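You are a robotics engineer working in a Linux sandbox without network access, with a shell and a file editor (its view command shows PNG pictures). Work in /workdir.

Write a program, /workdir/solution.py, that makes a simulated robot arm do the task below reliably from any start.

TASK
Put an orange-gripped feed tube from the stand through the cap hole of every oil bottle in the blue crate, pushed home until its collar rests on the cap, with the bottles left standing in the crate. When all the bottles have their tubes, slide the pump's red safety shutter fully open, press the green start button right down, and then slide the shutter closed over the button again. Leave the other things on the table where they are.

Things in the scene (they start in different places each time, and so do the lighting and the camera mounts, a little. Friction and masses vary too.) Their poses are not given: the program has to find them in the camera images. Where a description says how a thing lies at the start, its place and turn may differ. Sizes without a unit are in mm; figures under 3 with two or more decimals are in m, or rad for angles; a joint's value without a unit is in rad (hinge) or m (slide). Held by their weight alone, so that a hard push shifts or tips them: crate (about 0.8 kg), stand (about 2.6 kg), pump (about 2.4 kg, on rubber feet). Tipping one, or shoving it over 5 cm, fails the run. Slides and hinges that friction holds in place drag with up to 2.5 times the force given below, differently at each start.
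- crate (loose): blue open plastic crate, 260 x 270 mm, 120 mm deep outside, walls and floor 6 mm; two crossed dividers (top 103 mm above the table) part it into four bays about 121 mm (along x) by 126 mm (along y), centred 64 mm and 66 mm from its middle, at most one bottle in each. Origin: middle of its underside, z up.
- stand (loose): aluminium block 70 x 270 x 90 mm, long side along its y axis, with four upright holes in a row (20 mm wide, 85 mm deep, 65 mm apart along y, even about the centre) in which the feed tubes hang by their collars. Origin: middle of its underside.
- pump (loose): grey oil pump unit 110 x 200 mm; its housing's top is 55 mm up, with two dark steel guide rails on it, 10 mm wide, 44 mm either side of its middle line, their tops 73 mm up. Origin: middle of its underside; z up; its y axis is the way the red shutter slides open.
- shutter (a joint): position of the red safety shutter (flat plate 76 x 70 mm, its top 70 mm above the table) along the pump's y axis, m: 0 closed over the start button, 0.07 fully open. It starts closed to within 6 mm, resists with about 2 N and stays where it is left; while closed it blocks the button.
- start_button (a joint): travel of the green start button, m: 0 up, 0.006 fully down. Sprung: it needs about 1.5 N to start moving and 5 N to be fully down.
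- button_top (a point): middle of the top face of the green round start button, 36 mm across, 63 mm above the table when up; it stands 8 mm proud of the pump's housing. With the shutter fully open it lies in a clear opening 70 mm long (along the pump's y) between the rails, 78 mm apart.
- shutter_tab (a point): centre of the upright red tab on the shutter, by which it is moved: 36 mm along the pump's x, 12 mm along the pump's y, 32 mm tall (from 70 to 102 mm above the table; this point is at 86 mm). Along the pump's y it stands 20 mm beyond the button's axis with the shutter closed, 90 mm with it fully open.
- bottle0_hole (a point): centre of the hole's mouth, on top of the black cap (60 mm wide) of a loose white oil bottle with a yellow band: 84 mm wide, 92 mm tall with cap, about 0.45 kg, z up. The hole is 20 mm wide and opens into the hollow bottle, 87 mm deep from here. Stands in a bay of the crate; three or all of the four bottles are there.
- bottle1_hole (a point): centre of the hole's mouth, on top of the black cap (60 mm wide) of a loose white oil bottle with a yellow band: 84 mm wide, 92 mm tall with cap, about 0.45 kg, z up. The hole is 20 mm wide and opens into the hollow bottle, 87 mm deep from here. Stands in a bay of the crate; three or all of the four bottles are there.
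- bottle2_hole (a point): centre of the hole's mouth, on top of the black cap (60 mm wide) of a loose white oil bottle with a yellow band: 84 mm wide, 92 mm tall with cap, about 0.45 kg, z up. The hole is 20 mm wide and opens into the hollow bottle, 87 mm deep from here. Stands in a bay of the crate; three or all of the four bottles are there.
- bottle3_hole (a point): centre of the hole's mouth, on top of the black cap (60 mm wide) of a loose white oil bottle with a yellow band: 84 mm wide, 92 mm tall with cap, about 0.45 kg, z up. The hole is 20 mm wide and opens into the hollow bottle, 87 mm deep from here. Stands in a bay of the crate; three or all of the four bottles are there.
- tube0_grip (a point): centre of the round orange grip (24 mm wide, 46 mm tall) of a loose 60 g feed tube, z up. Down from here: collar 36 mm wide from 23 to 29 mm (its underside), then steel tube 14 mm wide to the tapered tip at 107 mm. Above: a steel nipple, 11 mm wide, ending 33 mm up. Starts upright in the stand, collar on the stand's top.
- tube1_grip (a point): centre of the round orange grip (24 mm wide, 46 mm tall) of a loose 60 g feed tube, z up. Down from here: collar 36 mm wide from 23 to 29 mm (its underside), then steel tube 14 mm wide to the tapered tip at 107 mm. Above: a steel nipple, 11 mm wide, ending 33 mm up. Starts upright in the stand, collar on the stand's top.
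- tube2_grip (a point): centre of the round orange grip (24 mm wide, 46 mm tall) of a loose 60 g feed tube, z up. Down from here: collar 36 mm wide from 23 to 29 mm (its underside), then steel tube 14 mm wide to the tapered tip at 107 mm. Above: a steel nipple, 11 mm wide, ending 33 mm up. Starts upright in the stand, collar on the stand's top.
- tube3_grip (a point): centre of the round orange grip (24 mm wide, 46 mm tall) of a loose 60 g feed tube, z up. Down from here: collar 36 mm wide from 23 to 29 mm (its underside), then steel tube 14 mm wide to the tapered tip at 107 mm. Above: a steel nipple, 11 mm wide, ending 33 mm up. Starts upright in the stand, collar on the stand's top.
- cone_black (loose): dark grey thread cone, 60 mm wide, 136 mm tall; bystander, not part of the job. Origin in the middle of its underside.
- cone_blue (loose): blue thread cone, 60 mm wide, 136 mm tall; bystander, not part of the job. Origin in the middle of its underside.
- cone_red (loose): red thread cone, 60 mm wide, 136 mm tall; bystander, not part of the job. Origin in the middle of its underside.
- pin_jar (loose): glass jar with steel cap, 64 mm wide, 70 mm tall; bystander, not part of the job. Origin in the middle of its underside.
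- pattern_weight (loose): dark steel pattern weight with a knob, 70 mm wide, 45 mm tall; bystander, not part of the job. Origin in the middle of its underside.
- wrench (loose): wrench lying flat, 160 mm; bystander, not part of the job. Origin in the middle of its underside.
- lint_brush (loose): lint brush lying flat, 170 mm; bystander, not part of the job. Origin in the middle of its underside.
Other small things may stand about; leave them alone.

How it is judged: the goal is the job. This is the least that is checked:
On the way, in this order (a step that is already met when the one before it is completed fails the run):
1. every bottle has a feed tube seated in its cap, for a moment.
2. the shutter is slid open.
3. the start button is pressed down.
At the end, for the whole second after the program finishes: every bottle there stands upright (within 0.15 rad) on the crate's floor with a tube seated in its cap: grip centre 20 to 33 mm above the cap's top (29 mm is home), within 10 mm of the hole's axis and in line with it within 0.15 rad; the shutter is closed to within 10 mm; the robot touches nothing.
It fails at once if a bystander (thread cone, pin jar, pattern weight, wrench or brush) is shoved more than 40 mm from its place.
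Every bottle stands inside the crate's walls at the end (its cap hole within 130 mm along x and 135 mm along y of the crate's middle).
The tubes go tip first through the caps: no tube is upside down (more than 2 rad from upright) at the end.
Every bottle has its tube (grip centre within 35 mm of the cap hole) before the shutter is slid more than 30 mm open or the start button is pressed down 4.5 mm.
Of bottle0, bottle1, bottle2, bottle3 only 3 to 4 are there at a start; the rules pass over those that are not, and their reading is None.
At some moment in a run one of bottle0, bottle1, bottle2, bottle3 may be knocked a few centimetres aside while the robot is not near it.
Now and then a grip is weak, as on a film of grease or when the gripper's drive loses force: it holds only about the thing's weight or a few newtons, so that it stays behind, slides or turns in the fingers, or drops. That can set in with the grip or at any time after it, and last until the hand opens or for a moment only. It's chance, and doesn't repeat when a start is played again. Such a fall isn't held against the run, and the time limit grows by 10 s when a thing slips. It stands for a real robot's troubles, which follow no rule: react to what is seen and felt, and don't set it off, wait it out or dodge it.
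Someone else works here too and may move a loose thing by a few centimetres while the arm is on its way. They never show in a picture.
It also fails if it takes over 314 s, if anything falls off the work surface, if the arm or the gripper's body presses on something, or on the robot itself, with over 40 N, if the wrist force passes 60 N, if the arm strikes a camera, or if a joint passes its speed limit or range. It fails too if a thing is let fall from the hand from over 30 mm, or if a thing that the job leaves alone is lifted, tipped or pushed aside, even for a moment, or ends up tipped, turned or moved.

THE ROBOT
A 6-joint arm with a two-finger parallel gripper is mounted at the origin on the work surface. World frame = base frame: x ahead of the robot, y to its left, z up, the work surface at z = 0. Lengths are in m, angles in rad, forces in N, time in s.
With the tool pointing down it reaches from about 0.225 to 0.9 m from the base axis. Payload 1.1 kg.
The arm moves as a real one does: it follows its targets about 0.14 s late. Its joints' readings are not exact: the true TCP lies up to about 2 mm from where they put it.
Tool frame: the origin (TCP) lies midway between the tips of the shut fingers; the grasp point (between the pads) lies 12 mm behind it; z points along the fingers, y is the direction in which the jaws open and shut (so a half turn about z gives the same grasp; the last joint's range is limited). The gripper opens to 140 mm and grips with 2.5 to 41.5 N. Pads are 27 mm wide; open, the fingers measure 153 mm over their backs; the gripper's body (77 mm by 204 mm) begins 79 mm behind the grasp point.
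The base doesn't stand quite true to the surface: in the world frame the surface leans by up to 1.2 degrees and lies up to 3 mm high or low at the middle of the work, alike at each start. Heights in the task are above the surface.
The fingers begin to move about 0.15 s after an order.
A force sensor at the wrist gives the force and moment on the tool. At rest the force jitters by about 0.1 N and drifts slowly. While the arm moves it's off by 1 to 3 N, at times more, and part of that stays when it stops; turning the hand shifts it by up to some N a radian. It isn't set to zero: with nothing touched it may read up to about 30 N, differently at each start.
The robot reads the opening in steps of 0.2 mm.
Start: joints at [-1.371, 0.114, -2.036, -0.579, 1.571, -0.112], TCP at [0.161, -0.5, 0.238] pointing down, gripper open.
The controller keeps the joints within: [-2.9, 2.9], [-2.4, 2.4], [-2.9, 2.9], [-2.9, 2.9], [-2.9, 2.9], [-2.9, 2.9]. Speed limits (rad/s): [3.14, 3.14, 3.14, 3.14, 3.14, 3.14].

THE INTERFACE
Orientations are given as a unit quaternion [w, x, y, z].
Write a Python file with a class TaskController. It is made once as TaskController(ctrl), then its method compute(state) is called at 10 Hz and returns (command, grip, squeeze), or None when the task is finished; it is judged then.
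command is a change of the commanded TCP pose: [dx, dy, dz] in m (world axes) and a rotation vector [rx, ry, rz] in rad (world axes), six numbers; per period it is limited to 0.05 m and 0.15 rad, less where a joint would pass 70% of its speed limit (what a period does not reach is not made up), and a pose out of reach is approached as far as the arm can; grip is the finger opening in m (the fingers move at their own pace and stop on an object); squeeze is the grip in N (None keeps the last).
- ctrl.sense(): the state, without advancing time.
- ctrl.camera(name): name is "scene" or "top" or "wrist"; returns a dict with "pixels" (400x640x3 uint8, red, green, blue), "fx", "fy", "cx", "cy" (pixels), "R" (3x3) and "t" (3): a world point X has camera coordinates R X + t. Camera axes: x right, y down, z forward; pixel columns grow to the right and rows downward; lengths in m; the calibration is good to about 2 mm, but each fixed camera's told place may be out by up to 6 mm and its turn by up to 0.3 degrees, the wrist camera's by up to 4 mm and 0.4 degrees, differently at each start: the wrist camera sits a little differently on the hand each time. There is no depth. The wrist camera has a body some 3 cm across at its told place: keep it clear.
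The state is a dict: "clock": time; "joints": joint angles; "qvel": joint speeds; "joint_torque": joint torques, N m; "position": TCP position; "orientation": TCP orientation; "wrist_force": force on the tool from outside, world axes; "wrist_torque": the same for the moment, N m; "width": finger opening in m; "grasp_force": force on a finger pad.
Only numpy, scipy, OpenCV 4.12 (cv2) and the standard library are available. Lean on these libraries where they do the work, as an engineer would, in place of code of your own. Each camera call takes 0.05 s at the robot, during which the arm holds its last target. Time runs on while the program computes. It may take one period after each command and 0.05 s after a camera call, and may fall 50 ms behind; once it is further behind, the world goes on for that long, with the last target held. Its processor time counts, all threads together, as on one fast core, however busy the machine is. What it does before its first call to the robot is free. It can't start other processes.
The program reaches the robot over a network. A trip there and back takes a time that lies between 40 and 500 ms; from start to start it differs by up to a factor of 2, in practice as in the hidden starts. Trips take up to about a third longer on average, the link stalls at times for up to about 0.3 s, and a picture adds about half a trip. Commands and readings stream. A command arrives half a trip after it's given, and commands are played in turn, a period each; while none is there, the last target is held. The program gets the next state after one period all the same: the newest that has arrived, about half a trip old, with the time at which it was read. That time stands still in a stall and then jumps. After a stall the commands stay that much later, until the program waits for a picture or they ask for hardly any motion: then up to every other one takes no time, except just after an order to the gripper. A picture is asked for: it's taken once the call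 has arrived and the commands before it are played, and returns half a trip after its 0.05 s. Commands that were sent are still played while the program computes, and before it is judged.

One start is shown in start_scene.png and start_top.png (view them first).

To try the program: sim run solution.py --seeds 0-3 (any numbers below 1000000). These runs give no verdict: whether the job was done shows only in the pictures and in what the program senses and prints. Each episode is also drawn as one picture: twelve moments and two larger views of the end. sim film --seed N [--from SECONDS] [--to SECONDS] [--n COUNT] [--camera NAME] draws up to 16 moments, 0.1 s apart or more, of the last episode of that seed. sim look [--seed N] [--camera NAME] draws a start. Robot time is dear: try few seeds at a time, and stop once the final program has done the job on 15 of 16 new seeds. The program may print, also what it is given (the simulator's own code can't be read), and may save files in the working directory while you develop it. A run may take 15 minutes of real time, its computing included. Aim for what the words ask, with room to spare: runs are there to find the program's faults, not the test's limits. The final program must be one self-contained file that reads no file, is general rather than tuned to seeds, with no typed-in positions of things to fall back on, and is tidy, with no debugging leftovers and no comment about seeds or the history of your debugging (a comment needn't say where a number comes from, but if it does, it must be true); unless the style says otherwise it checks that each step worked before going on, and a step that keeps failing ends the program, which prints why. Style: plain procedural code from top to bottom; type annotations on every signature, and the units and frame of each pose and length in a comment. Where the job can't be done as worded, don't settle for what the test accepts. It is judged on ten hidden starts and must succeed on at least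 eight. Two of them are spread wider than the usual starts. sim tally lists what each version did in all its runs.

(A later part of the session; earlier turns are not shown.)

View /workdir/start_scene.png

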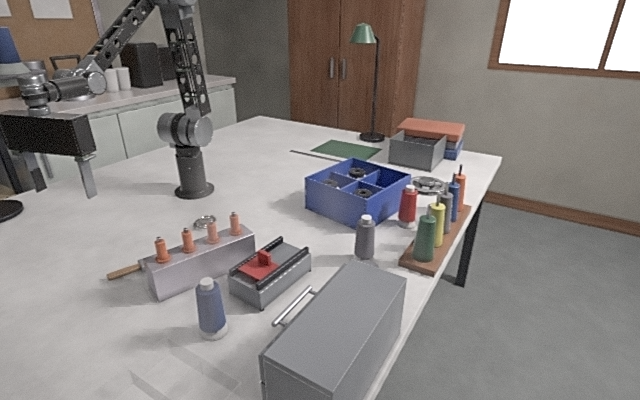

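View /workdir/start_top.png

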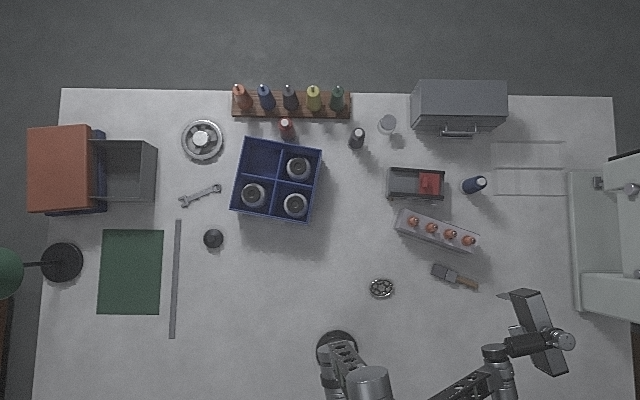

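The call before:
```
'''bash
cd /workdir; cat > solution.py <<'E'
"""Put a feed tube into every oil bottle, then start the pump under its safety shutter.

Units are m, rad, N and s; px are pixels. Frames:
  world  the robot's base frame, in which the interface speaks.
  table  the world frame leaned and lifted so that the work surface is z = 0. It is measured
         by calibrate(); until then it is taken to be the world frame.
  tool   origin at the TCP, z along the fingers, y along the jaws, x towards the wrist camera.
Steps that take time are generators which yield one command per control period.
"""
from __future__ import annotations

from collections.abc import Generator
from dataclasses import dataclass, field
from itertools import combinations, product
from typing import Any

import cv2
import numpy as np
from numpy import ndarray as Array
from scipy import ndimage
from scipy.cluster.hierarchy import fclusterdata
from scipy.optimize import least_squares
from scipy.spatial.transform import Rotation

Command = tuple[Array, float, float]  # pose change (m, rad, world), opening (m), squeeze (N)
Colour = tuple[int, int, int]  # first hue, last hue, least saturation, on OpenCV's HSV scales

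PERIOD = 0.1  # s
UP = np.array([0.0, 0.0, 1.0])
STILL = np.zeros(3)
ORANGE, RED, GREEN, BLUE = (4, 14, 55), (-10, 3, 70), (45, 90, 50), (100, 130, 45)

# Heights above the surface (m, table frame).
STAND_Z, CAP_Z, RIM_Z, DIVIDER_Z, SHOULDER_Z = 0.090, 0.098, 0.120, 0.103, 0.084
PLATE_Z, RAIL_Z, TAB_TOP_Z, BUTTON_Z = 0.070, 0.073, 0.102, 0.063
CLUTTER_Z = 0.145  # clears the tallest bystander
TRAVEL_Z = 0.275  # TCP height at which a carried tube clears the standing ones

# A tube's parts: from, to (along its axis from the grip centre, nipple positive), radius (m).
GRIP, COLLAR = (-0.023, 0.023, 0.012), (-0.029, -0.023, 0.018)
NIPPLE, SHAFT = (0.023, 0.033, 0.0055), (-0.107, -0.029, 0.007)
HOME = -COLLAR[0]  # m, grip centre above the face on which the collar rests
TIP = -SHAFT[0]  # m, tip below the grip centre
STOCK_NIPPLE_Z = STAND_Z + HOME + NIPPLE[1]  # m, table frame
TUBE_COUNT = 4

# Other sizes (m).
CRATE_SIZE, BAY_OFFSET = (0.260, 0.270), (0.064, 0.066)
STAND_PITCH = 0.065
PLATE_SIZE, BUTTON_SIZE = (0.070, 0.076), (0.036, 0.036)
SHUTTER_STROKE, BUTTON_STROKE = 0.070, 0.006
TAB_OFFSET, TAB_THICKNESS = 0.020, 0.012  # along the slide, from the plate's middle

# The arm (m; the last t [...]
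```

        contrast.append(min(rails))
    return directions[np.argmax(contrast)]


def find_nipples(view: View, centre: Array) -> list[Array]:
    """Tops of upright tubes (a dark bore in a bright ring, amid orange) near centre (m, table)."""
    half, step = 0.17, 0.0005  # m
    picture = rectify(view, centre, half, step)
    radius = np.hypot(*np.mgrid[-11:12, -11:12]) * step
    ring = np.interp(radius, [0.003, 0.0043, 0.005, 0.0062], [0, 1, 1, 0.3]).astype(np.float32)
    green = np.pad(picture[..., 1].astype(np.float32), 11, mode="edge")
    score = cv2.matchTemplate(green, ring, cv2.TM_CCOEFF_NORMED)
    orange = colour_mask(picture, ORANGE).astype(np.float32)
    amid_orange = (cv2.blur(orange, (41, 41)) > 0.25) & (cv2.blur(orange, (9, 9)) < 0.2)
    nipples = []
    for i, j in peaks(score * amid_orange, 0.45, 81):
        summit = cv2.getRectSubPix(score, (7, 7), (float(j), float(i))) - 0.7 * score[i, j]
        y, x = (np.array(ndimage.center_of_mass(summit.clip(0))) + [i - 3, j - 3]) * step - half
        nipples.append(centre + [x, y, 0.0])
    return nipples


def fit_cap(view: View, guess: Array) -> Array | None:
    """Middle (m, table frame) of the flat ring on top of an open cap near guess, if it is one."""
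    face = np.array([0.028, 0.0125])  # m, radii of the flat ring between its chamfers
    spokes = np.array([heading(a) for a in np.linspace(0, 2 * np.pi, 90, endpoint=False)])
    radii = np.arange(0.005, 0.036, 0.00025)  # m
    colours = sample(view, guess + spokes[:, None] * radii[None, :, None])
    face_colour = np.median(colours[:, abs(radii - face.mean()) < 0.005], axis=(0, 1))
    off_face = abs(colours - face_colour).mean(axis=2) > 9
    middle = np.searchsorted(radii, face.mean())
    edges = np.array([radii[middle + off_face[:, middle:].argmax(axis=1)],
                      radii[middle - off_face[:, middle::-1].argmax(axis=1)]])
    plausible = abs(edges - face[:, None]) < 0.004
    if plausible.sum(axis=1).min() < 20:
        return None

    def misfit(q: Array) -> Array:
        """Edge errors (m) for the shift q[:2] and the radii q[2:] (m, table frame)."""
        return (edges - q[2:, None] - spokes[:, :2] @ q[:2])[plausible]

    fit = least_squares(misfit, np.r_[0.0, 0.0, face], loss="cauchy", f_scale=0.0004)
    return guess + np.r_[fit.x[:2], 0.0] if (abs(fit.fun) < 0.0008).sum() > 55 else None


def find_holes(view: View, centre: Array) -> list[Array]:
    """Open cap holes near centre (m, table frame): two round edges with a plain ring between."""
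    half, step = 0.17, 0.001  # m
    picture = rectify(view, at_height(centre, CAP_Z), half, step)
    grey = cv2.GaussianBlur(picture.astype(np.float32).mean(axis=2), (0, 0), 0.7)
    slope = (cv2.Sobel(grey, -1, 1, 0) + 1j * cv2.Sobel(grey, -1, 0, 1)) / 8
    edge = slope ** 2 / (abs(slope) ** 2 + 4)  # doubled angle: light-dark and dark-light alike
    y, x = np.mgrid[-34:35, -34:35] * step
    radius = np.hypot(x, y)
    rings = [np.exp(-((radius - r) / 0.0012) ** 2) for r in (0.029, 0.0115)]
    radial = sum(ring / ring.sum() for ring in rings) / 2 * np.exp(2j * np.arctan2(y, x))
    plain = ((radius > 0.0145) & (radius < 0.026)).astype(float)
    score = (cv2.filter2D(edge.real, -1, radial.real) + cv2.filter2D(edge.imag, -1, radial.imag)
             - 0.7 * cv2.filter2D(abs(edge), -1, plain / plain.sum()))
    coloured = colour_mask(picture, ORANGE) | colour_mask(picture, BLUE)
    grey_only = cv2.blur(coloured.astype(np.float32), (31, 31)) < 0.25
    holes = [fit_cap(view, at_height(centre, CAP_Z) + [j * step - half, i * step - half, 0.0])
             for i, j in peaks(score * grey_only, 0.12, 61)]
    return [hole for hole in holes if hole is not None]


def outside_hull(corners: Array, pixels: Array) -> Array:
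    """Signed distance (px, outside positive) of pixels from the convex hull of corners (px)."""
    hull = corners[cv2.convexHull(corners.astype(np.float32), returnPoints=False)[:, 0]]
    normals = (np.roll(hull, -1, axis=0) - hull)[:, ::-1] * [1, -1]
    normals /= np.linalg.norm(normals, axis=1, keepdims=True)
    return (pixels @ normals.T - (hull * normals).sum(axis=1)).max(axis=1)


def outside_tube(view: View, centre: Array, frame: Array, pixels: Array) -> Array:
    """Signed distance (px) of pixels from the orange that a tube (m, table frame) would show."""
    angles = np.linspace(0, 2 * np.pi, 20, endpoint=False)
    circle = np.column_stack([np.cos(angles), np.sin(angles)]) @ frame[:, :2].T

    def outside(part: tuple[float, float, float]) -> Array:
        """Signed distance (px) from the outline of one part (m)."""
        rims = np.vstack([centre + end * frame[:, 2] + part[2] * circle for end in part[:2]])
        return outside_hull(project(view, rims), pixels)

    distance = np.minimum(outside(GRIP), outside(COLLAR))
    height = (eye(view) - centre) @ frame[:, 2]  # m, of the camera along the tube's axis
    if height > GRIP[1]:
        return np.maximum(distance, -outside(NIPPLE))
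    if height < COLLAR[0]:
        return np.maximum(distance, -outside(SHAFT))
    return distance


def orange_outline(view: View, near: Array, reach: float) -> Array:
    """Pixels (px) on the edges of orange within about reach (m) of a point (m, table frame)."""
    contours = cv2.findContours(colour_mask(view.pixels, ORANGE), cv2.RETR_LIST,
                                cv2.CHAIN_APPROX_NONE)[0]
    pixels = np.vstack([np.empty((0, 2))] + [c[:, 0] for c in contours if len(c) > 12])
    radius = reach * view.K[0, 0] / np.linalg.norm(near - eye(view))
    return pixels[np.linalg.norm(pixels - project(view, near), axis=1) < radius]


def fit_tube(views: list[View], outlines: list[Array], guesses: list[Tube], side: Array,
             doubt: list[float]) -> Tube | None:
    """The tube (table frame) that explains most of the outlines (px), if one explains enough.

    doubt is how far a guess may be out: three shifts (m) and two turns (rad), in the frame
    whose z is the tube's axis and whose y is nearest to `side` (table frame).
    """
    def pose(q: Array, guess: Tube) -> tuple[Array, Array]:
        """Centre (m) and frame (table) of the guess changed by q, in units of doubt."""
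        frame, change = tube_frame(guess.axis, side), q * doubt
        return guess.centre + frame @ change[:3], frame @ cv2.Rodrigues(np.r_[change[3:], 0.0])[0]

    def distances(q: Array, guess: Tube) -> Array:
        """Distances (px) of all outline pixels from that tube's outline."""
        centre, frame = pose(q, guess)
        return np.concatenate([outside_tube(view, centre, frame, outline)
                               for view, outline in zip(views, outlines)])

    def misfit(q: Array, guess: Tube) -> Array:
        """The distances, softened so that stray pixels hardly count, and the doubt used up."""
        distance = distances(q, guess)
        return np.r_[np.sign(distance) * np.sqrt(np.log1p(distance ** 2)), q]

    fits = [least_squares(misfit, np.zeros(5), args=(guess,), max_nfev=20, ftol=1e-3)
            for guess in guesses]
    best = int(np.argmin([fit.cost for fit in fits]))
    centre, frame = pose(fits[best].x, guesses[best])
    pixel_size = np.linalg.norm(centre - eye(views[0])) / views[0].K[0, 0]  # m
    explained = (abs(distances(fits[best].x, guesses[best])) < 1.5).sum() * pixel_size  # m
    return Tube(centre, frame[:, 2]) if explained > 0.04 * len(views) else None


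def measure_held(rig: Rig, view: View, held: Tube) -> Tube | None:
    """How the tube now lies in the fingers (tool frame); None if they are empty."""
    if not holding(rig):
        return None
    centre, axis = rig.pos + rig.rot.apply(held.centre), rig.rot.apply(held.axis)
    outline = orange_outline(view, centre - 0.01 * axis, 0.05)
    gap = rig.state["width"] / 2  # m
    for sign in (-1, 1):
        finger = np.array(list(product((-0.0135, 0.0135), (sign * gap, sign * (gap + 0.007)),
                                       (0.0, -0.08))))  # m, tool frame
        outline = outline[outside_hull(project(view, rig.pos + rig.rot.apply(finger)), outline) > 3]
    guesses = [Tube(centre - slid * axis, axis) for slid in (0.0, 0.015, 0.03, 0.045)]
    tube = fit_tube([view], [outline], guesses, rig.rot.apply([0.0, 1.0, 0.0]),
                    [0.001, 0.0005, 0.005, 0.005, 0.02])
    if tube is None:
        return held
    return Tube(rig.rot.inv().apply(tube.centre - rig.pos), rig.rot.inv().apply(tube.axis))


def find_seated(views: list[View], crate: Patch) -> list[Array]:
    """Grip centres (m, table frame) of the tubes that stand upright and home in the bottles."""
    seated = []
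    for patch in find_patches(views[0], ORANGE, at_height(crate.centre, CAP_Z + HOME), 0.17, 0.001):
        if patch.size[0] > 0.02 and in_a_bay(crate, patch.centre):
            outlines = [orange_outline(view, patch.centre, 0.04) for view in views]
            tube = fit_tube(views, outlines, [Tube(patch.centre, UP)], heading(0.0),
                            [0.01, 0.01, 0.01, 0.05, 0.05])
            if tube and abs(tube.centre[2] - CAP_Z - HOME) < 0.005 and tube.axis[2] > np.cos(0.12):
                seated.append(tube.centre)
    return seated


def stray_pixels(view: View, scene: Scene) -> list[Array]:
    """Middles (px) of the grip-sized orange blobs that are not tubes in the stand or a bottle."""
    mask = colour_mask(view.pixels, ORANGE)
    for centre in scene.stock + scene.seated:
        ends = project(view, centre + np.outer([COLLAR[0], GRIP[1]], UP)).round().astype(int)
        width = 0.042 * view.K[0, 0] / np.linalg.norm(centre - eye(view))  # px
        cv2.line(mask, ends[0].tolist(), ends[1].tolist(), 0, round(width))
    count, labels, stats, middles = cv2.connectedComponentsWithStats(mask)
    hue = cv2.cvtColor(view.pixels, cv2.COLOR_RGB2HSV)[..., 0]
    pixel_size = (eye(view)[2] - RIM_Z / 2) / view.K[0, 0]  # m, roughly
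    return [middles[k] for k in range(1, count)
            if 0.015 < np.sqrt(stats[k, cv2.CC_STAT_AREA]) * pixel_size < 0.065
            and np.median(hue[labels == k]) < 12]


def find_strays(views: list[View], scene: Scene) -> list[Array]:
    """Where (m, table frame) two views agree that there is a grip out of place."""
    first, second = views
    strays = []
    for a, b in product(stray_pixels(first, scene), stray_pixels(second, scene)):
        rays = np.column_stack([sight(first, a), -sight(second, b)])
        ranges = np.linalg.lstsq(rays, eye(second) - eye(first), rcond=None)[0]
        p, q = eye(first) + ranges[0] * rays[:, 0], eye(second) - ranges[1] * rays[:, 1]
        if np.linalg.norm(p - q) < 0.015 and -0.03 < p[2] < 0.19:
            strays.append((p + q) / 2)
    return strays


def fit_stray(views: list[View], point: Array) -> Tube | None:
    """The pose (table frame) of a tube that lies any way round with its grip near point (m)."""
    outlines = [orange_outline(view, point, 0.045) for view in views]
    guesses = [Tube(point, np.cos(rise) * heading(yaw) + np.sin(rise) * UP)
               for rise, count in ((0.1, 8), (0.9, 6), (-0.8, 4), (1.5, 1))
               for yaw in np.linspace(0, 2 * np.pi, count, endpoint=False)]
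    return fit_tube(views, outlines, guesses, UP, [0.02, 0.02, 0.02, 0.5, 0.5])


# ------------------------------------------------------------------------ keeping the arm clear

def obstacles(scene: Scene) -> list[tuple[Array, float, float, float, float]]:
    """Upright prisms: middle of the top (m), yaw (rad), half x, half y, rounding (m); table."""
    crate, (x, y) = scene.crate, np.array(CRATE_SIZE) / 2
    rim, slide_yaw = at_height(crate.centre, RIM_Z), azimuth(scene.slide)
    prisms = [(0.45 * UP, 0.0, 0.0, 0.0, 0.08),  # the robot's own column
              (at_height(scene.stand, STAND_Z), scene.stand_yaw, 0.035, 0.135, 0.0),
              (at_height(scene.plate + 0.045 * scene.slide, RAIL_Z), slide_yaw, 0.1, 0.055, 0.0),
              (at_height(scene.plate + TAB_OFFSET * scene.slide, TAB_TOP_Z), slide_yaw,
               TAB_THICKNESS / 2, 0.018, 0.0),
              (at_height(rim, DIVIDER_Z), crate.yaw, 0.003, y, 0.0),
              (at_height(rim, DIVIDER_Z), crate.yaw, x, 0.003, 0.0)]
    for sign in (-1, 1):
        prisms += [(rim + sign * (x - 0.003) * heading(crate.yaw), crate.yaw, 0.003, y, 0.0),
                   (rim + sign * (y - 0.003) * heading(crate.yaw + np.pi / 2), crate.yaw,
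                    x, 0.003, 0.0)]
    for hole in scene.bottles:
        prisms += [(at_height(hole, SHOULDER_Z), 0.0, 0.0, 0.0, 0.042),
                   (at_height(hole, CAP_Z), 0.0, 0.0, 0.0, 0.030)]
    return prisms + [(centre + NIPPLE[1] * UP, 0.0, 0.0, 0.0, COLLAR[2])
                     for centre in scene.stock + scene.seated]


def clearance(scene: Scene, points: Array) -> Array:
    """Distance (m, at least) of points (m, table frame) from the surface and the obstacles."""
    free = points[..., 2]
    for top, yaw, half_x, half_y, rounding in obstacles(scene):
        offset = points - top
        x = abs(offset @ heading(yaw)) - half_x
        y = abs(offset @ heading(yaw + np.pi / 2)) - half_y
        beside = np.hypot(x.clip(0), y.clip(0)) - rounding
        free = np.minimum(free, np.maximum(beside, offset[..., 2]))
    return free


def map_clutter(top: View, scene: Scene) -> None:
    """Note where the top camera sees other things, and the widest free place in easy reach."""
    centre = at_height(MAP_CENTRE, CLUTTER_Z / 2)
    edges = cv2.Canny(cv2.GaussianBlur(rectify(top, centre, MAP_HALF, MAP_STEP), (3, 3), 0), 50, 90)
    y, x = np.indices(edges.shape) * MAP_STEP - MAP_HALF
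    cells = np.dstack([x, y, np.zeros_like(x)]) + centre
    room = ndimage.distance_transform_edt(edges == 0) * MAP_STEP
    in_reach = (abs(np.hypot(cells[..., 0], cells[..., 1]) - 0.42) < 0.12) & (cells[..., 0] > 0.24)
    scene.clear_spot = at_height(cells.reshape(-1, 3)[np.argmax(room * in_reach)], 0.0)
    edges[edges > 0] = clearance(scene, cells[edges > 0]) > 0.035
    scene.clutter = ndimage.distance_transform_edt(edges == 0) * MAP_STEP < 0.025


def hand_spheres(opening: float) -> Array:
    """Spheres x, y, z, radius (m, tool frame) that cover fingers, body, camera and wrist."""
    faces = [sign * (opening / 2 + depth) for sign in (-1, 1) for depth in (0.0, 0.0065)]
    fingers = product((-0.0135, 0.0, 0.0135), faces, np.linspace(0, -0.088, 12), [0.0])
    body = product((-0.033, 0.0, 0.033), np.linspace(-0.097, 0.097, 11), (-0.096, -0.15), [0.013])
    return np.array([*fingers, *body, (0.075, 0.0, -0.173, 0.03), (0.0, 0.0, -WRIST_BEHIND, 0.06)])


def wrist_layout(tcps: Array, rots: Rotation) -> tuple[Array, Array]:
    """For tool poses (m, table frame): joint 6's angles (rad) and joint 4's places (m, table)."""
    wrists = tcps - WRIST_BEHIND * rots.apply(UP)
    turn = np.arctan2(wrists[:, 1], wrists[:, 0])
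    turn -= np.arcsin((ARM_OFFSET / np.hypot(wrists[:, 0], wrists[:, 1])).clip(max=1))
    arm_plane = Rotation.from_euler("z", turn)
    pitch, _, spin = (arm_plane.inv() * rots * down(0.0).inv()).as_euler("YXZ").T
    link = (arm_plane * Rotation.from_euler("y", pitch)).apply([WRIST_LINK, 0.0, 0.0])
    return -spin, wrists - link


def rate_poses(scene: Scene, tcps: Array, rots: Rotation, opening: float) -> tuple[Array, Array]:
    """Merit of tool poses (m, table frame) with the fingers at opening (m): -inf if not possible.

    Also returns whether each pose keeps off the clutter, whose height is not known.
    """
    roll, fourth = wrist_layout(tcps, rots)
    spheres = hand_spheres(opening)
    points = tcps[:, None] + spheres[:, :3] @ rots.as_matrix().transpose(0, 2, 1)
    points = np.concatenate([points, fourth[:, None]], axis=1)
    radii = np.r_[spheres[:, 3], 0.07]  # m
    free = (clearance(scene, points) - radii).min(axis=1)
    cells = (points - MAP_CENTRE + MAP_HALF)[..., :2] / MAP_STEP
    x, y = cells.clip(0, len(scene.clutter) - 1).astype(int).transpose(2, 0, 1)
    risky = (scene.clutter[y, x] & (points[..., 2] - radii < CLUTTER_Z)).sum(axis=1)
    merit = free.clip(max=0.006) / 0.002 - 0.2 * abs(roll) - 3 * (risky > 0) - 0.05 * risky
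    return np.where((free > 0.001) & (abs(roll) < ROLL_LIMIT), merit, -np.inf), risky == 0


def best_attitude(scene: Scene, held: Tube, centre: Array, yaws: Array, tilt: float) -> Rotation:
    """Of the attitudes down(yaw, tilt) (rad), the best with the held grip at centre (m, table)."""
    rots = Rotation.concatenate([down(yaw, tilt) for yaw in yaws])
    merit, _ = rate_poses(scene, centre - rots.apply(held.centre), rots, 0.045)
    if merit.max() == -np.inf:
        raise StepFailed("there is no room for the hand where the tube has to go")
    return rots[int(merit.argmax())]


def fit_to_insert(held: Tube) -> bool:
    """Whether a tube held so (tool frame) can be stood upright with its shaft free."""
    return abs(pitch_of(held)) < MAX_TILT and held.centre @ held.axis < 0.025


def plan_grasp(scene: Scene, tube: Tube, needed: bool) -> tuple[Rotation, Tube, float] | None:
    """Tool attitude (table frame), the tube as held (tool frame) and opening (m) to take it.

    A grasp that is fit to insert with is preferred. One that comes near the clutter is taken
    only if the job cannot be done without this tube (`needed`).
    """
    upright = Rotation.from_euler("ZY", [azimuth(tube.axis), np.arccos(tube.axis[2].clip(-1, 1))])
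    angles = np.radians(list(product(range(0, 360, 10), range(-130, 131, 10), [180])))
    rots = upright * Rotation.from_euler("ZYX", angles)
    tilts, pitches = np.arccos((-rots.apply(UP)[:, 2]).clip(-1, 1)), abs(angles[:, 1])
    plan, best = None, -np.inf
    # Where along the tube the pads go (m), how far behind the TCP (m), and the opening (m).
    for along, depth, opening in ((0.0, PAD_DEPTH, 0.042), (0.003, 0.006, 0.042),
                                  (0.012, 0.006, 0.034), (-0.07, 0.004, 0.028)):
        square_on = abs(pitches - np.pi / 2) < 0.6
        usable = np.flatnonzero((tilts < MAX_TILT) & (square_on | (along >= 0)))
        if len(usable) == 0:
            continue
        fingers = rots[usable].apply(UP)
        tcps = tube.centre + along * tube.axis + depth * fingers
        merit, safe = rate_poses(scene, tcps, rots[usable], opening)
        direct = (pitches[usable] < MAX_TILT) & (along >= 0)
        merit += np.where(direct, 5 - pitches[usable] ** 2, 0.0) - tilts[usable] ** 2
        merit += 100 * depth - 20 * abs(along) - np.where(safe | needed, 0.0, np.inf)
        k = int(merit.argmax())
        if merit[k] > best:
            rot, best = rots[int(usable[k])], merit[k]
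            held = Tube(rot.inv().apply(tube.centre - tcps[k]), rot.inv().apply(tube.axis))
            plan = rot, held, opening
    return plan


# ------------------------------------------------------------------------- moving and sensing

def tcp(rig: Rig) -> Array:
    """The TCP as last read (m, table frame)."""
    return rig.table_rot.inv().apply(rig.state["position"] - rig.table_pos)


def force(rig: Rig) -> Array:
    """The wrist force as last read, offset included (N, table frame)."""
    return rig.table_rot.inv().apply(rig.state["wrist_force"])


def holding(rig: Rig) -> bool:
    """Whether something keeps the fingers apart."""
    return rig.state["width"] > 0.006


def command(rig: Rig, shift: Array = STILL, turn: Array = STILL) -> Command:
    """One period's command for a shift (m) and a rotation vector (rad) in the table frame."""
    rig.pos, rig.rot = rig.pos + shift, Rotation.from_rotvec(turn) * rig.rot
    return rig.table_rot.apply([shift, turn]).ravel(), rig.opening, rig.squeeze


def pause(rig: Rig, seconds: float) -> Generator[Command]:
    """Hold still."""
    for _ in range(round(seconds / PERIOD)):
        yield command(rig)


def move(rig: Rig, pos: Array, rot: Rotation | None = None, speed: float = 0.45,
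         ) -> Generator[Command]:
    """Go smoothly and straight to pos (m) and rot (table frame), at up to speed (m/s)."""
    shift = pos - rig.pos
    turn = STILL if rot is None else (rot * rig.rot.inv()).as_rotvec()
    length, angle = np.linalg.norm(shift), np.linalg.norm(turn)
    seconds = max(1.5 * length / speed, np.sqrt(5 * length), 1.2 * angle, np.sqrt(angle))
    phase = np.linspace(0, 1, int(seconds / PERIOD) + 2)
    for share in np.diff(phase ** 2 * (3 - 2 * phase)):
        yield command(rig, share * shift, share * turn)


def travel(rig: Rig, pos: Array, rot: Rotation) -> Generator[Command]:
    """Go to pos (m) and rot (table frame) over the top of things, without overwinding joint 6."""
    over = at_height(pos, max(pos[2], 0.22))
    if rig.pos[2] < 0.21:
        yield from move(rig, at_height(rig.pos, min(over[2], TRAVEL_Z)))
    rolls, _ = wrist_layout(np.array([rig.pos, over]), Rotation.concatenate([rig.rot, rot]))
    if np.ptp(rolls) > 2.6:
        halfway = (rig.pos + over) / 2
        yield from move(rig, halfway, down(azimuth(halfway)))
    yield from move(rig, over, rot)
    if pos[2] < over[2]:
        yield from move(rig, pos)


def push(rig: Rig, goal: Array, speed: float, limit: float) -> Generator[Command, None, bool]:
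    """From rest, go towards goal (m, table frame) at speed (m/s); true if limit (N) stopped it.

    The command is kept only a little ahead of the readings, which bounds the force however
    late they come. After a stop the overshoot is taken back, all but a light touch.
    """
    way = (goal - rig.pos) / np.linalg.norm(goal - rig.pos)
    lead = min(0.004 + 0.2 * speed, 0.011)  # m
    unloaded, waited = force(rig), 0.0
    while (unloaded - force(rig)) @ way < limit and waited < 2.0:
        ahead, left = (rig.pos - tcp(rig)) @ way, (goal - rig.pos) @ way
        if left < 1e-6 and (ahead < 0.0007 or waited > 0.6):
            return False
        step = max(min(left, speed * PERIOD, lead - ahead), 0.0)
        waited = waited + PERIOD if step < 1e-4 else 0.0
        yield command(rig, step * way)
    yield command(rig, min((tcp(rig) - rig.pos) @ way + limit / 4000, 0.0) * way)
    return True


def picture(rig: Rig, name: str) -> View:
    """A picture with the camera's told pose, in the table frame."""
    camera = rig.ctrl.camera(name)
    K = np.array([[camera["fx"], 0, camera["cx"]], [0, camera["fy"], camera["cy"]], [0, 0, 1]])
    R, t = np.asarray(camera["R"]), np.asarray(camera["t"])
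    return View(camera["pixels"], K, R @ rig.table_rot.as_matrix(), R @ rig.table_pos + t)


def look(rig: Rig) -> Generator[Command, None, View]:
    """Come to rest, take a calibrated wrist picture, and count on from the pose it was taken at."""
    yield from pause(rig, 0.4)
    told = picture(rig, "wrist")
    rig.pos = told.R.T @ (rig.mount_t - told.t)
    rig.rot = Rotation.from_matrix(told.R.T @ rig.mount_R)
    yield command(rig)
    turn = Rotation.from_rotvec(rig.mount_fix[3:]).as_matrix()
    return View(told.pixels, told.K, turn @ told.R, turn @ told.t + rig.mount_fix[:3])


def look_at(rig: Rig, point: Array, distance: float, yaw: float, tilt: float = CAMERA_DOWN,
            ) -> Generator[Command, None, View]:
    """Look at a point (m, table frame) from a distance (m), the tool at down(yaw, tilt) (rad)."""
    rot = down(yaw, tilt)
    in_tool = rig.mount_R.T @ (distance * np.array([0.0, -0.05, 1.0]) - rig.mount_t)
    yield from travel(rig, point - rot.apply(in_tool), rot)
    return (yield from look(rig))


def look_twice(rig: Rig, point: Array, distance: float, yaw: float,
               ) -> Generator[Command, None, list[View]]:
    """Look down from either side of a point (m, table frame), from a distance (m), at yaw (rad)."""
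    views = []
    for aside in (-0.05, 0.05):  # m
        view = yield from look_at(rig, point + aside * heading(yaw + np.pi / 2), distance, yaw)
        views.append(view)
    return views


# ----------------------------------------------------------------------------------- the job

def start_rig(ctrl: Any) -> Rig:
    """The robot at rest, with the wrist camera's told place on the hand."""
    state, camera = ctrl.sense(), ctrl.camera("wrist")
    pos = np.array(state["position"])  # m, world frame
    rot = Rotation.from_quat(state["orientation"], scalar_first=True)
    R, t = np.asarray(camera["R"]), np.asarray(camera["t"])
    return Rig(ctrl, state, pos, rot, R @ rot.as_matrix(), R @ pos + t)


def survey_table(rig: Rig) -> Generator[Command, None, Scene]:
    """Find crate, stand and pump roughly, with the top camera."""
    for _ in range(3):
        top = picture(rig, "top")
        blue = find_patches(top, BLUE, at_height(MAP_CENTRE, RIM_Z), MAP_HALF, MAP_STEP)
        red = find_patches(top, RED, at_height(MAP_CENTRE, PLATE_Z), MAP_HALF, MAP_STEP)
        crate, plate = best_sized(blue, CRATE_SIZE), best_sized(red, PLATE_SIZE)
        row = find_tube_row(top)
        if crate and plate and row:
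            scene = Scene(crate, *row, plate.centre, find_slide(top, plate))
            map_clutter(top, scene)
            return scene
        yield from pause(rig, 0.5)
    raise StepFailed("the top camera does not show the crate, the shutter and the four tubes")


def calibrate(rig: Rig, scene: Scene) -> Generator[Command]:
    """Measure the wrist camera's mounting error and the table frame.

    Nipples and cap holes, whose heights are known, are seen with the hand turned and tilted
    in several ways; a bundle adjustment then makes all sightings agree.
    """
    sightings = []
    # What to look at (m, table frame), from how far (m), and the hand's turns and tilts (rad).
    for middle, distance, find, attitudes in (
            (scene.stand, 0.28, find_nipples, ((-1.1, 0), (0, -0.45), (0, 0.2), (1.1, 0))),
            (at_height(scene.crate.centre, CAP_Z), 0.34, find_holes,
             ((-1.1, -0.1), (0, 0.15), (1.1, -0.1)))):
        for turn, tilt in attitudes:
            view = yield from look_at(rig, middle, distance, azimuth(middle) + turn, tilt)
            sightings += [(view, point) for point in find(view, middle)]
    if len(sightings) < 12:
        raise StepFailed("too few nipples and caps were seen to calibrate the wrist camera")
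    points = np.array([point for _, point in sightings])
    which = fclusterdata(points, 0.02, "distance") - 1
    marks = np.array([points[which == k].mean(axis=0) for k in range(which.max() + 1)])
    pixels = np.array([project(view, point) for view, point in sightings])
    Rs, ts = np.array([v.R for v, _ in sightings]), np.array([v.t for v, _ in sightings])
    doubt = np.repeat([0.003, 0.005, 0.02], 3)

    def misfit(q: Array) -> Array:
        """Errors (px) for: mount shift (m) and turn (rad), table lean (rad) and lift (m), marks."""
        in_table = marks + np.pad(q[9:].reshape(-1, 2), ((0, 0), (0, 1)))
        in_world = Rotation.from_rotvec([q[6], q[7], 0.0]).apply(in_table) + q[8] * UP
        told = np.einsum("nij,nj->ni", Rs, in_world[which]) + ts
        seen = (Rotation.from_rotvec(q[3:6]).apply(told) + q[:3]) @ view.K.T
        return np.r_[(seen[:, :2] / seen[:, 2:] - pixels).ravel(), 0.3 * q[:9] / doubt]

    fit = least_squares(misfit, np.zeros(9 + 2 * len(marks)), x_scale=0.003)
    fit = least_squares(misfit, fit.x, x_scale=0.003, loss="cauchy", f_scale=0.5)
    if np.median(abs(fit.fun)) > 0.7:
        raise StepFailed("the wrist camera's sightings do not agree with each other")
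    rig.mount_fix = fit.x[:6]
    rig.table_rot, rig.table_pos = Rotation.from_rotvec([*fit.x[6:8], 0.0]), fit.x[8] * UP
    yield from look(rig)


def survey_crate(rig: Rig, scene: Scene) -> Generator[Command]:
    """Update the crate's pose, its bottles, their open holes and their seated tubes."""
    for _ in range(3):
        before = scene.crate.centre
        views = yield from look_twice(rig, before, 0.35,
                                      facing_out(scene.crate.yaw, np.pi / 2, before))
        crate = best_sized(find_patches(views[0], BLUE, before, 0.26, 0.001), CRATE_SIZE)
        if crate:
            scene.crate = crate
            scene.bottles = [bottle + crate.centre - before for bottle in scene.bottles]
            if apart(crate.centre, before) < 0.02:
                break
    else:
        raise StepFailed("the crate is not to be seen where it was")
    if not scene.bottles:
        scene.bottles = [bay for bay in bays(crate)
                         if colour_mask(rectify(views[0], bay, 0.015, 0.001), BLUE).mean() < 0.6]
    scene.seated, scene.holes = find_seated(views, crate), []
    for view in views:
        scene.holes += [hole for hole in find_holes(view, crate.centre) if in_a_bay(crate, hole)
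                        and all(apart(hole, known) > 0.04 for known in scene.holes + scene.seated)]
    for point in scene.holes + scene.seated:
        scene.bottles[nearest(scene.bottles, point)] = at_height(point, CAP_Z)


def find_stock(view: View, scene: Scene) -> list[Array]:
    """Grip centres (m, table frame) of the tubes that a view shows in the stand."""
    return [nipple - NIPPLE[1] * UP for nipple in find_nipples(view, scene.stand)
            if not in_a_bay(scene.crate, nipple)]


def survey_stand(rig: Rig, scene: Scene) -> Generator[Command]:
    """Update the tubes in the stand, and by them the stand's pose."""
    scene.stand_yaw = facing_out(scene.stand_yaw, np.pi, scene.stand)
    view = yield from look_at(rig, scene.stand, 0.28, scene.stand_yaw)
    stock = find_stock(view, scene)
    if len(stock) == TUBE_COUNT:
        scene.stand = at_height(np.mean(stock, axis=0), STOCK_NIPPLE_Z)
    elif stock and len(stock) == len(scene.stock):
        scene.stand = scene.stand + np.mean(stock, axis=0) - np.mean(scene.stock, axis=0)
    scene.stock = stock


def grasp_and_lift(rig: Rig, held: Tube, way: Array) -> Generator[Command, None, Tube | None]:
    """Close on a tube expected as `held` (tool frame), draw it out along way (table), check it."""
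    rig.opening = 0.0
    yield from pause(rig, 0.7)
    yield from move(rig, rig.pos + 0.09 * way, speed=0.2)
    yield from move(rig, at_height(rig.pos, max(rig.pos[2], TRAVEL_Z)))
    view = yield from look(rig)
    held = measure_held(rig, view, held)
    if held is None:
        print("The tube did not stay in the fingers.")
    return held


def take_from_stand(rig: Rig, scene: Scene) -> Generator[Command, None, Tube | None]:
    """Take the tube nearest the pump, so that a spare one is out of the way there (tool frame)."""
    centre = scene.stock.pop(nearest(scene.stock, scene.plate))
    rig.opening = 0.05
    yield from travel(rig, at_height(centre, 0.19), down(scene.stand_yaw))
    view = yield from look(rig)
    seen = [grip for grip in find_stock(view, scene) if apart(grip, centre) < 0.02]
    if not seen:
        print("The tube is no longer where it was seen.")
        return None
    centre = seen[0]
    yield from move(rig, at_height(centre, STOCK_NIPPLE_Z + 0.008), down(scene.stand_yaw))
    yield from pause(rig, 0.4)
    if (yield from push(rig, centre - PAD_DEPTH * UP, 0.04, 7.0)):
        print("The fingers met something on their way down to the tube.")
        return None
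    return (yield from grasp_and_lift(rig, Tube(-PAD_DEPTH * UP, -UP), UP))


def locate_stray(rig: Rig, scene: Scene) -> Generator[Command, None, Tube | None]:
    """Search round the way from stand to crate for a fallen tube; its pose (table frame)."""
    rig.opening = 0.14
    middle = at_height(scene.stand + scene.crate.centre, 0.0) / 2
    for place in (middle, scene.stand, scene.crate.centre, 0.7 * middle, 1.35 * middle):
        views = yield from look_twice(rig, at_height(place, 0.0), 0.55, azimuth(place))
        strays = [point for point in find_strays(views, scene) if apart(point, middle) < 0.5]
        while strays:
            point = strays.pop(nearest(strays, middle))
            views = yield from look_twice(rig, point, 0.42 - point[2], azimuth(point))
            for closer in find_strays(views, scene):
                tube = fit_stray(views, closer) if apart(closer, point) < 0.04 else None
                if tube:
                    return tube
    return None


def lay_down(rig: Rig, scene: Scene, held: Tube) -> Generator[Command]:
    """Lay the held tube (tool frame) on the free place, where it can be taken by a better grasp."""
    pitch, spot = pitch_of(held), scene.clear_spot
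    yaws = azimuth(spot) + np.array([-np.pi / 2, np.pi / 2])
    rot = best_attitude(scene, held, at_height(spot, 0.04), yaws, pitch - np.copysign(1.4, pitch))
    yield from travel(rig, at_height(spot - rot.apply(held.centre), TRAVEL_Z), rot)
    yield from move(rig, at_height(spot, 0.045) - rot.apply(held.centre))
    yield from look(rig)
    yield from push(rig, at_height(spot, 0.017) - rot.apply(held.centre), 0.02, 3.0)
    rig.opening = 0.05
    yield from pause(rig, 0.7)


def take_stray(rig: Rig, scene: Scene, needed: bool) -> Generator[Command, None, Tube | None]:
    """Pick up a fallen tube; how it is held (tool frame), or None."""
    tube = yield from locate_stray(rig, scene)
    plan = plan_grasp(scene, tube, needed) if tube else None
    if plan is None:
        print("The fallen tube is out of the fingers' reach." if tube else "No fallen tube seen.")
        return None
    rot, held, rig.opening = plan
    goal = tube.centre - rot.apply(held.centre)  # m, TCP, table frame
    before = goal - 0.025 * rot.apply(UP) + 0.015 * UP
    yield from travel(rig, before + 0.03 * UP, rot)
    yield from look(rig)
    for pos in (before, goal - 0.015 * rot.apply(UP), goal):
        if (yield from push(rig, pos, 0.03, 6.0)) and np.linalg.norm(tcp(rig) - goal) > 0.004:
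            print("The fingers met something on their way down to the fallen tube.")
            return None
    return (yield from grasp_and_lift(rig, held, tube.axis if tube.axis[2] > 0.7 else UP))


def insert(rig: Rig, scene: Scene, held: Tube) -> Generator[Command]:
    """Push the held tube (tool frame) home in an open bottle, and let go of it."""
    hole = scene.holes[int(np.argmax([apart(hole, scene.stand) for hole in scene.holes]))]
    for _ in range(4):
        yaws = azimuth(hole) + np.linspace(-np.pi, np.pi, 24, endpoint=False)
        rot = best_attitude(scene, held, hole + HOME * UP, yaws, pitch_of(held))
        yield from travel(rig, hole + (TIP + 0.08) * UP - rot.apply(held.centre), rot)
        view = yield from look(rig)
        held = measure_held(rig, view, held)
        if held is None:
            print("The tube was lost on the way to the bottle.")
            return
        seen = [other for other in find_holes(view, hole) if apart(other, hole) < 0.07]
        if seen:
            hole = seen[nearest(seen, hole)]
        else:
            seen_from_afar = yield from look_at(rig, hole + 0.07 * rot.apply([0.0, 1.0, 0.0]),
                                                0.38, azimuth(rot.apply([1.0, 0.0, 0.0])))
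            seen = find_holes(seen_from_afar, hole)
            if not seen:
                continue
            hole = seen[nearest(seen, hole)]
            yield from travel(rig, hole + (TIP + 0.08) * UP - rot.apply(held.centre), rot)
        rot = Rotation.align_vectors(UP, rot.apply(held.axis))[0] * rot
        home = hole + HOME * UP - rot.apply(held.centre)  # m, TCP, table frame
        yield from move(rig, home + (TIP - HOME + 0.008) * UP, rot)
        yield from pause(rig, 0.3)
        if not (yield from push(rig, home + 0.004 * UP, 0.04, 8.0)):
            yield from push(rig, home - 0.004 * UP, 0.008, 3.0)
        view = yield from look(rig)
        held = measure_held(rig, view, held)
        if held is None or (rig.pos + rig.rot.apply(held.centre))[2] < CAP_Z + HOME + 0.015:
            rig.opening = 0.045
            yield from pause(rig, 0.6)
            return
        print("The tube did not go into the hole.")
        yield from move(rig, at_height(rig.pos, TRAVEL_Z), speed=0.2)
    raise StepFailed("the tube in the hand cannot be got into a bottle")


def fit_tubes(rig: Rig, scene: Scene) -> Generator[Command]:
    """Bring tubes until a look into the crate shows one seated in every bottle."""
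    stray_tries = 0
    for _ in range(12):
        yield from survey_crate(rig, scene)
        wanted = len(scene.bottles) - len(scene.seated)
        print(f"{len(scene.seated)} of {len(scene.bottles)} bottles have their tube.")
        if wanted == 0:
            return
        yield from survey_stand(rig, scene)
        needed = len(scene.stock) < wanted or not scene.holes
        fallen = len(scene.stock) + len(scene.seated) < TUBE_COUNT
        if fallen and (stray_tries < 2 or needed and stray_tries < 5):
            stray_tries += 1
            held = yield from take_stray(rig, scene, needed)
            if held and not fit_to_insert(held):
                yield from lay_down(rig, scene, held)
                held = yield from take_stray(rig, scene, needed)
        elif needed:
            raise StepFailed("a fallen tube that is needed cannot be picked up")
        else:
            held = yield from take_from_stand(rig, scene)
        if held and not fit_to_insert(held):
            yield from lay_down(rig, scene, held)
        elif held:
            scene.holes = scene.holes or [bottle for bottle in scene.bottles
                                          if all(apart(bottle, s) > 0.04 for s in scene.seated)]
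            yield from insert(rig, scene, held)
            stray_tries = 0 if fallen and holding(rig) and needed else stray_tries
        yield from travel(rig, at_height(rig.pos, TRAVEL_Z), rig.rot)
        rig.opening = 0.14
    raise StepFailed("after many tries some bottle still has no tube")


def survey_pump(rig: Rig, scene: Scene) -> Generator[Command, None, Array | None]:
    """Update the shutter's pose from straight above it; the button (m, table) if it lies bare."""
    for _ in range(4):
        above = scene.plate
        yaw = facing_out(azimuth(scene.slide) + np.pi / 2, np.pi, above)
        view = yield from look_at(rig, above, 0.335, yaw)
        plate = best_sized(find_patches(view, RED, above, 0.16, 0.0005), PLATE_SIZE)
        if plate:
            scene.plate = plate.centre
            if apart(plate.centre, above) < 0.025:
                break
    else:
        raise StepFailed("the shutter is not to be seen where it was")
    green = find_patches(view, GREEN, at_height(plate.centre, BUTTON_Z), 0.11, 0.0005)
    button = best_sized(green, BUTTON_SIZE)
    if any(patch.size[1] > 0.015 and apart(patch.centre, plate.centre) < 0.08 for patch in green):
        sides = [heading(plate.yaw + k * np.pi / 2) for k in range(4)]
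        scene.slide = sides[int(np.argmax(np.array(sides) @ scene.slide))]
    else:
        scene.slide = find_slide(view, plate)
    return button.centre if button else None


def slide_shutter(rig: Rig, scene: Scene, stroke: float) -> Generator[Command]:
    """Straddle the tab and push it by up to stroke (m, opening positive), gently to its stop."""
    slack = 0.006  # m between each pad and the tab
    way = np.sign(stroke) * scene.slide
    tab = at_height(scene.plate + TAB_OFFSET * scene.slide, PLATE_Z + 0.013)  # m, TCP, table frame
    rig.opening, rig.squeeze = TAB_THICKNESS + 2 * slack, 30.0
    yaw = facing_out(azimuth(scene.slide) + np.pi / 2, np.pi, tab)
    yield from travel(rig, at_height(tab, TAB_TOP_Z + 0.012), down(yaw))
    yield from look(rig)
    yield from move(rig, at_height(tab, TAB_TOP_Z + 0.008), down(yaw))
    if not (yield from push(rig, tab, 0.03, 6.0)):
        end = tab + (abs(stroke) + slack) * way
        long_way = abs(stroke) > 0.01
        if long_way:
            yield from push(rig, end - 0.008 * way, 0.04, 10.0)
        yield from push(rig, end + 0.002 * way, 0.006, 2.5 if long_way else 7.0)
        yield from pause(rig, 0.3)
        scene.plate = at_height(tcp(rig) - slack * way - TAB_OFFSET * scene.slide, PLATE_Z)
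        yield from move(rig, rig.pos - slack * way)
    yield from move(rig, at_height(rig.pos, 0.22))


def open_shutter(rig: Rig, scene: Scene) -> Generator[Command, None, Array]:
    """Open the shutter until it is seen fully open; returns the button's top (m, table frame)."""
    button = yield from survey_pump(rig, scene)
    opened, closed_at = 0.0, scene.plate  # m; m, table frame
    for _ in range(4):
        yield from slide_shutter(rig, scene, SHUTTER_STROKE - opened)
        button = yield from survey_pump(rig, scene)
        opened = (scene.plate - (closed_at if button is None else button)) @ scene.slide
        if button is not None and opened > SHUTTER_STROKE - 0.0015:
            print(f"The shutter is {1000 * opened:.1f} mm open.")
            return button
        opened = min(max(opened, 0.0), SHUTTER_STROKE - 0.001)
    raise StepFailed("the shutter does not open fully")


def press_button(rig: Rig, scene: Scene, button: Array) -> Generator[Command, None, Array]:
    """Press the button (m, table frame) until it is felt to bottom; returns where it is then."""
    for _ in range(3):
        rig.opening = 0.0
        yaw = facing_out(azimuth(scene.slide) + np.pi / 2, np.pi, button)
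        yield from travel(rig, at_height(button, RAIL_Z + 0.015), down(yaw))
        yield from look(rig)
        yield from move(rig, button + 0.005 * UP, down(yaw), speed=0.04)
        yield from pause(rig, 0.4)
        stopped = yield from push(rig, button - (BUTTON_STROKE + 0.007) * UP, 0.005, 8.0)
        yield from pause(rig, 0.5)
        depth = BUTTON_Z - tcp(rig)[2]  # m
        yield from move(rig, at_height(rig.pos, 0.22))
        seen = yield from survey_pump(rig, scene)
        if seen is None:
            raise StepFailed("the button is no longer to be seen")
        if stopped and depth > BUTTON_STROKE / 2 and apart(seen, button) < 0.012:
            print(f"The button bottomed {1000 * depth:.1f} mm down.")
            return seen
        button = seen
    raise StepFailed("the button does not go right down")


def close_shutter(rig: Rig, scene: Scene, button: Array) -> Generator[Command]:
    """Close the shutter until it is seen to lie over the button (m, table frame)."""
    for _ in range(4):
        yield from slide_shutter(rig, scene, (button - scene.plate) @ scene.slide)
        seen = yield from survey_pump(rig, scene)
        button = button if seen is None else seen
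        opened = (scene.plate - button) @ scene.slide  # m
        if opened < 0.003:
            print(f"The shutter is closed to within {1000 * abs(opened):.1f} mm.")
            return
    raise StepFailed("the shutter does not close")


def do_job(ctrl: Any, rig: Rig) -> Generator[Command]:
    """The whole job, in order."""
    scene = yield from survey_table(rig)
    yield from calibrate(rig, scene)
    yield from fit_tubes(rig, scene)
    button = yield from open_shutter(rig, scene)
    button = yield from press_button(rig, scene, button)
    yield from close_shutter(rig, scene, button)
    print("Done.")


class TaskController:
    """Hands the job's commands to the robot, one per period."""

    def __init__(self, ctrl: Any) -> None:
        cv2.setNumThreads(1)
        self.rig = start_rig(ctrl)
        self.job = do_job(ctrl, self.rig)

    def compute(self, state: dict[str, Any]) -> Command | None:
        """The next command, or None once the job is done or given up."""
        self.rig.state = state
        try:
            return next(self.job, None)
        except StepFailed as failure:
            print(f"Stopped: {failure}.")
            return None
E
sed -i 's/def do_job(ctrl: Any, rig: Rig)/def do_job(rig: Rig)/; s/do_job(ctrl, self.rig)/do_job(self.rig)/' solution.py
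cat > dev/a4.py <<'E'
import sys;sys.path.insert(0,'/workdir')
from solution import *
import solution as so, pickle,time,types
np.set_printoptions(precision=4,suppress=True,linewidth=150)
L,S=pickle.load(open('dev/rec_14981.pkl','rb'))
V=lambda i:View(*[L[i][2][k] for k in('pixels','K','R','t')])
for i,(a,b,v,w) in enumerate(L):
    if a in('grip','held','hole','hole2','in'):
        rig=types.SimpleNamespace(pos=v['tool_pos'],rot=Rotation.from_matrix(v['tool_rot']),state={'width':w})
        t=time.time();h0=Tube(-PAD_DEPTH*UP,-UP);h=measure_held(rig,V(i),h0)
        if h: print(i,a,h is h0,h.centre*1000,h.axis,'tip',(h.centre-TIP*h.axis)*1000,round(time.time()-t,2))
top=V(0)
so.picture=lambda r,n:top
t=time.time()
try: next(survey_table(None))
except StopIteration as e: sc=e.value
print(time.time()-t,sc.crate,sc.stand,sc.stand_yaw,sc.plate,sc.slide,sc.clear_spot)
im=rectify(top,at_height(MAP_CENTRE,.07),MAP_HALF,MAP_STEP);im[sc.clutter,0]=255
def ov(i):
    v=L[i][2];im=v['pixels'].copy();R=v['tool_rot'];c=v['tool_pos']+R@(-PAD_DEPTH*UP)
    px=np.dstack(np.mgrid[:400,:640][::-1]).reshape(-1,2)*1.
    d=outside_tube(V(i),c,tube_frame(-R[:,2],R[:,1]),px).reshape(400,640)
    o=orange_outline(V(i),c,.05).astype(int)
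    im[abs(d)<.5]=(0,255,0);im[o[:,1],o[:,0]]=(255,0,255)
    return cv2.resize(im[180:315,260:380],None,fx=4,fy=4,interpolation=0)[:540]
cv2.imwrite('m.png',np.hstack([im[:540],ov(12),ov(13),ov(15)])[...,::-1])
E
python3 dev/a4.py
```

View /workdir/m.png

```text
11 grip False [-2.0094  0.0151 -6.5929] [-0.0121 -0.0032 -0.9999] tip [ -0.7181   0.3563 100.3987] 0.22
12 held False [-1.7147 -0.319  -9.5314] [-0.0042  0.0026 -1.    ] tip [-1.267  -0.5984 97.4673] 0.19
13 hole False [-1.9865 -0.5014 -9.4571] [ 0.0083  0.003  -1.    ] tip [-2.8722 -0.823  97.5387] 0.21
14 hole2 True [ -0.  -0. -12.] [-0. -0. -1.] tip [ 0.  0. 95.] 0.13
15 in False [ -0.8008  -0.1602 -10.5585] [-0.0598 -0.0072 -0.9982] tip [ 5.5983  0.6106 96.2472] 0.13
19 grip False [-1.6685  0.0256 -7.2594] [-0.0053 -0.002  -1.    ] tip [-1.1025  0.2371 99.7389] 0.19
20 held False [-2.1562 -0.1185 -7.0762] [ 0.0097  0.0013 -1.    ] tip [-3.1963 -0.2587 99.9187] 0.19
21 hole False [ -0.6048  -0.1556 -17.5291] [-0.0406 -0.0021 -0.9992] tip [ 3.7343  0.0716 89.3826] 0.11
22 hole2 True [ -0.  -0. -12.] [-0. -0. -1.] tip [ 0.  0. 95.] 0.11
23 in False [ 0.3006  0.4483 -0.4487] [ 0.092  -0.     -0.9958] tip [ -9.5444   0.4532 106.0974] 0.13
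27 grip False [-1.573  -0.0117 -7.4121] [-0.0052 -0.0027 -1.    ] tip [-1.0213  0.2794 99.5861] 0.21
28 held False [-2.7421 -0.1292 -5.5216] [ 0.0036  0.0007 -1.    ] tip [ -3.1325  -0.2008 101.4776] 0.18
35 grip False [-1.6206 -0.037  -7.3524] [-0.0057  0.0001 -1.    ] tip [-1.0086 -0.0506 99.6459] 0.2
36 held False [-2.0107 -0.0894 -7.7732] [ 0.006  -0.0001 -1.    ] tip [-2.6502 -0.0824 99.2249] 0.16
37 hole False [-2.5042 -0.4966 -7.6037] [ 0.008   0.0038 -1.    ] tip [-3.3634 -0.9052 99.3921] 0.12
38 hole2 False [-2.2186 -0.5397 -7.1408] [-0.0124  0.0035 -0.9999] tip [-0.8866 -0.9108 99.8503] 0.16
39 in False [-0.489   0.0825 -7.6896] [-0.0291 -0.0071 -0.9996] tip [ 2.6213  0.8451 99.2625] 0.22
0.13884449005126953 Patch(centre=array([0.5402, 0.1978, 0.12  ]), size=array([0.261 , 0.2696]), yaw=np.float64(3.094009554919184)) [ 0.4685 -0.3145  0.152 ] 0.020898256152368733 [ 0.6477 -0.3052  0.07  ] [-0.2425  0.9701  0.    ] [0.241 0.309 0.   ]
```

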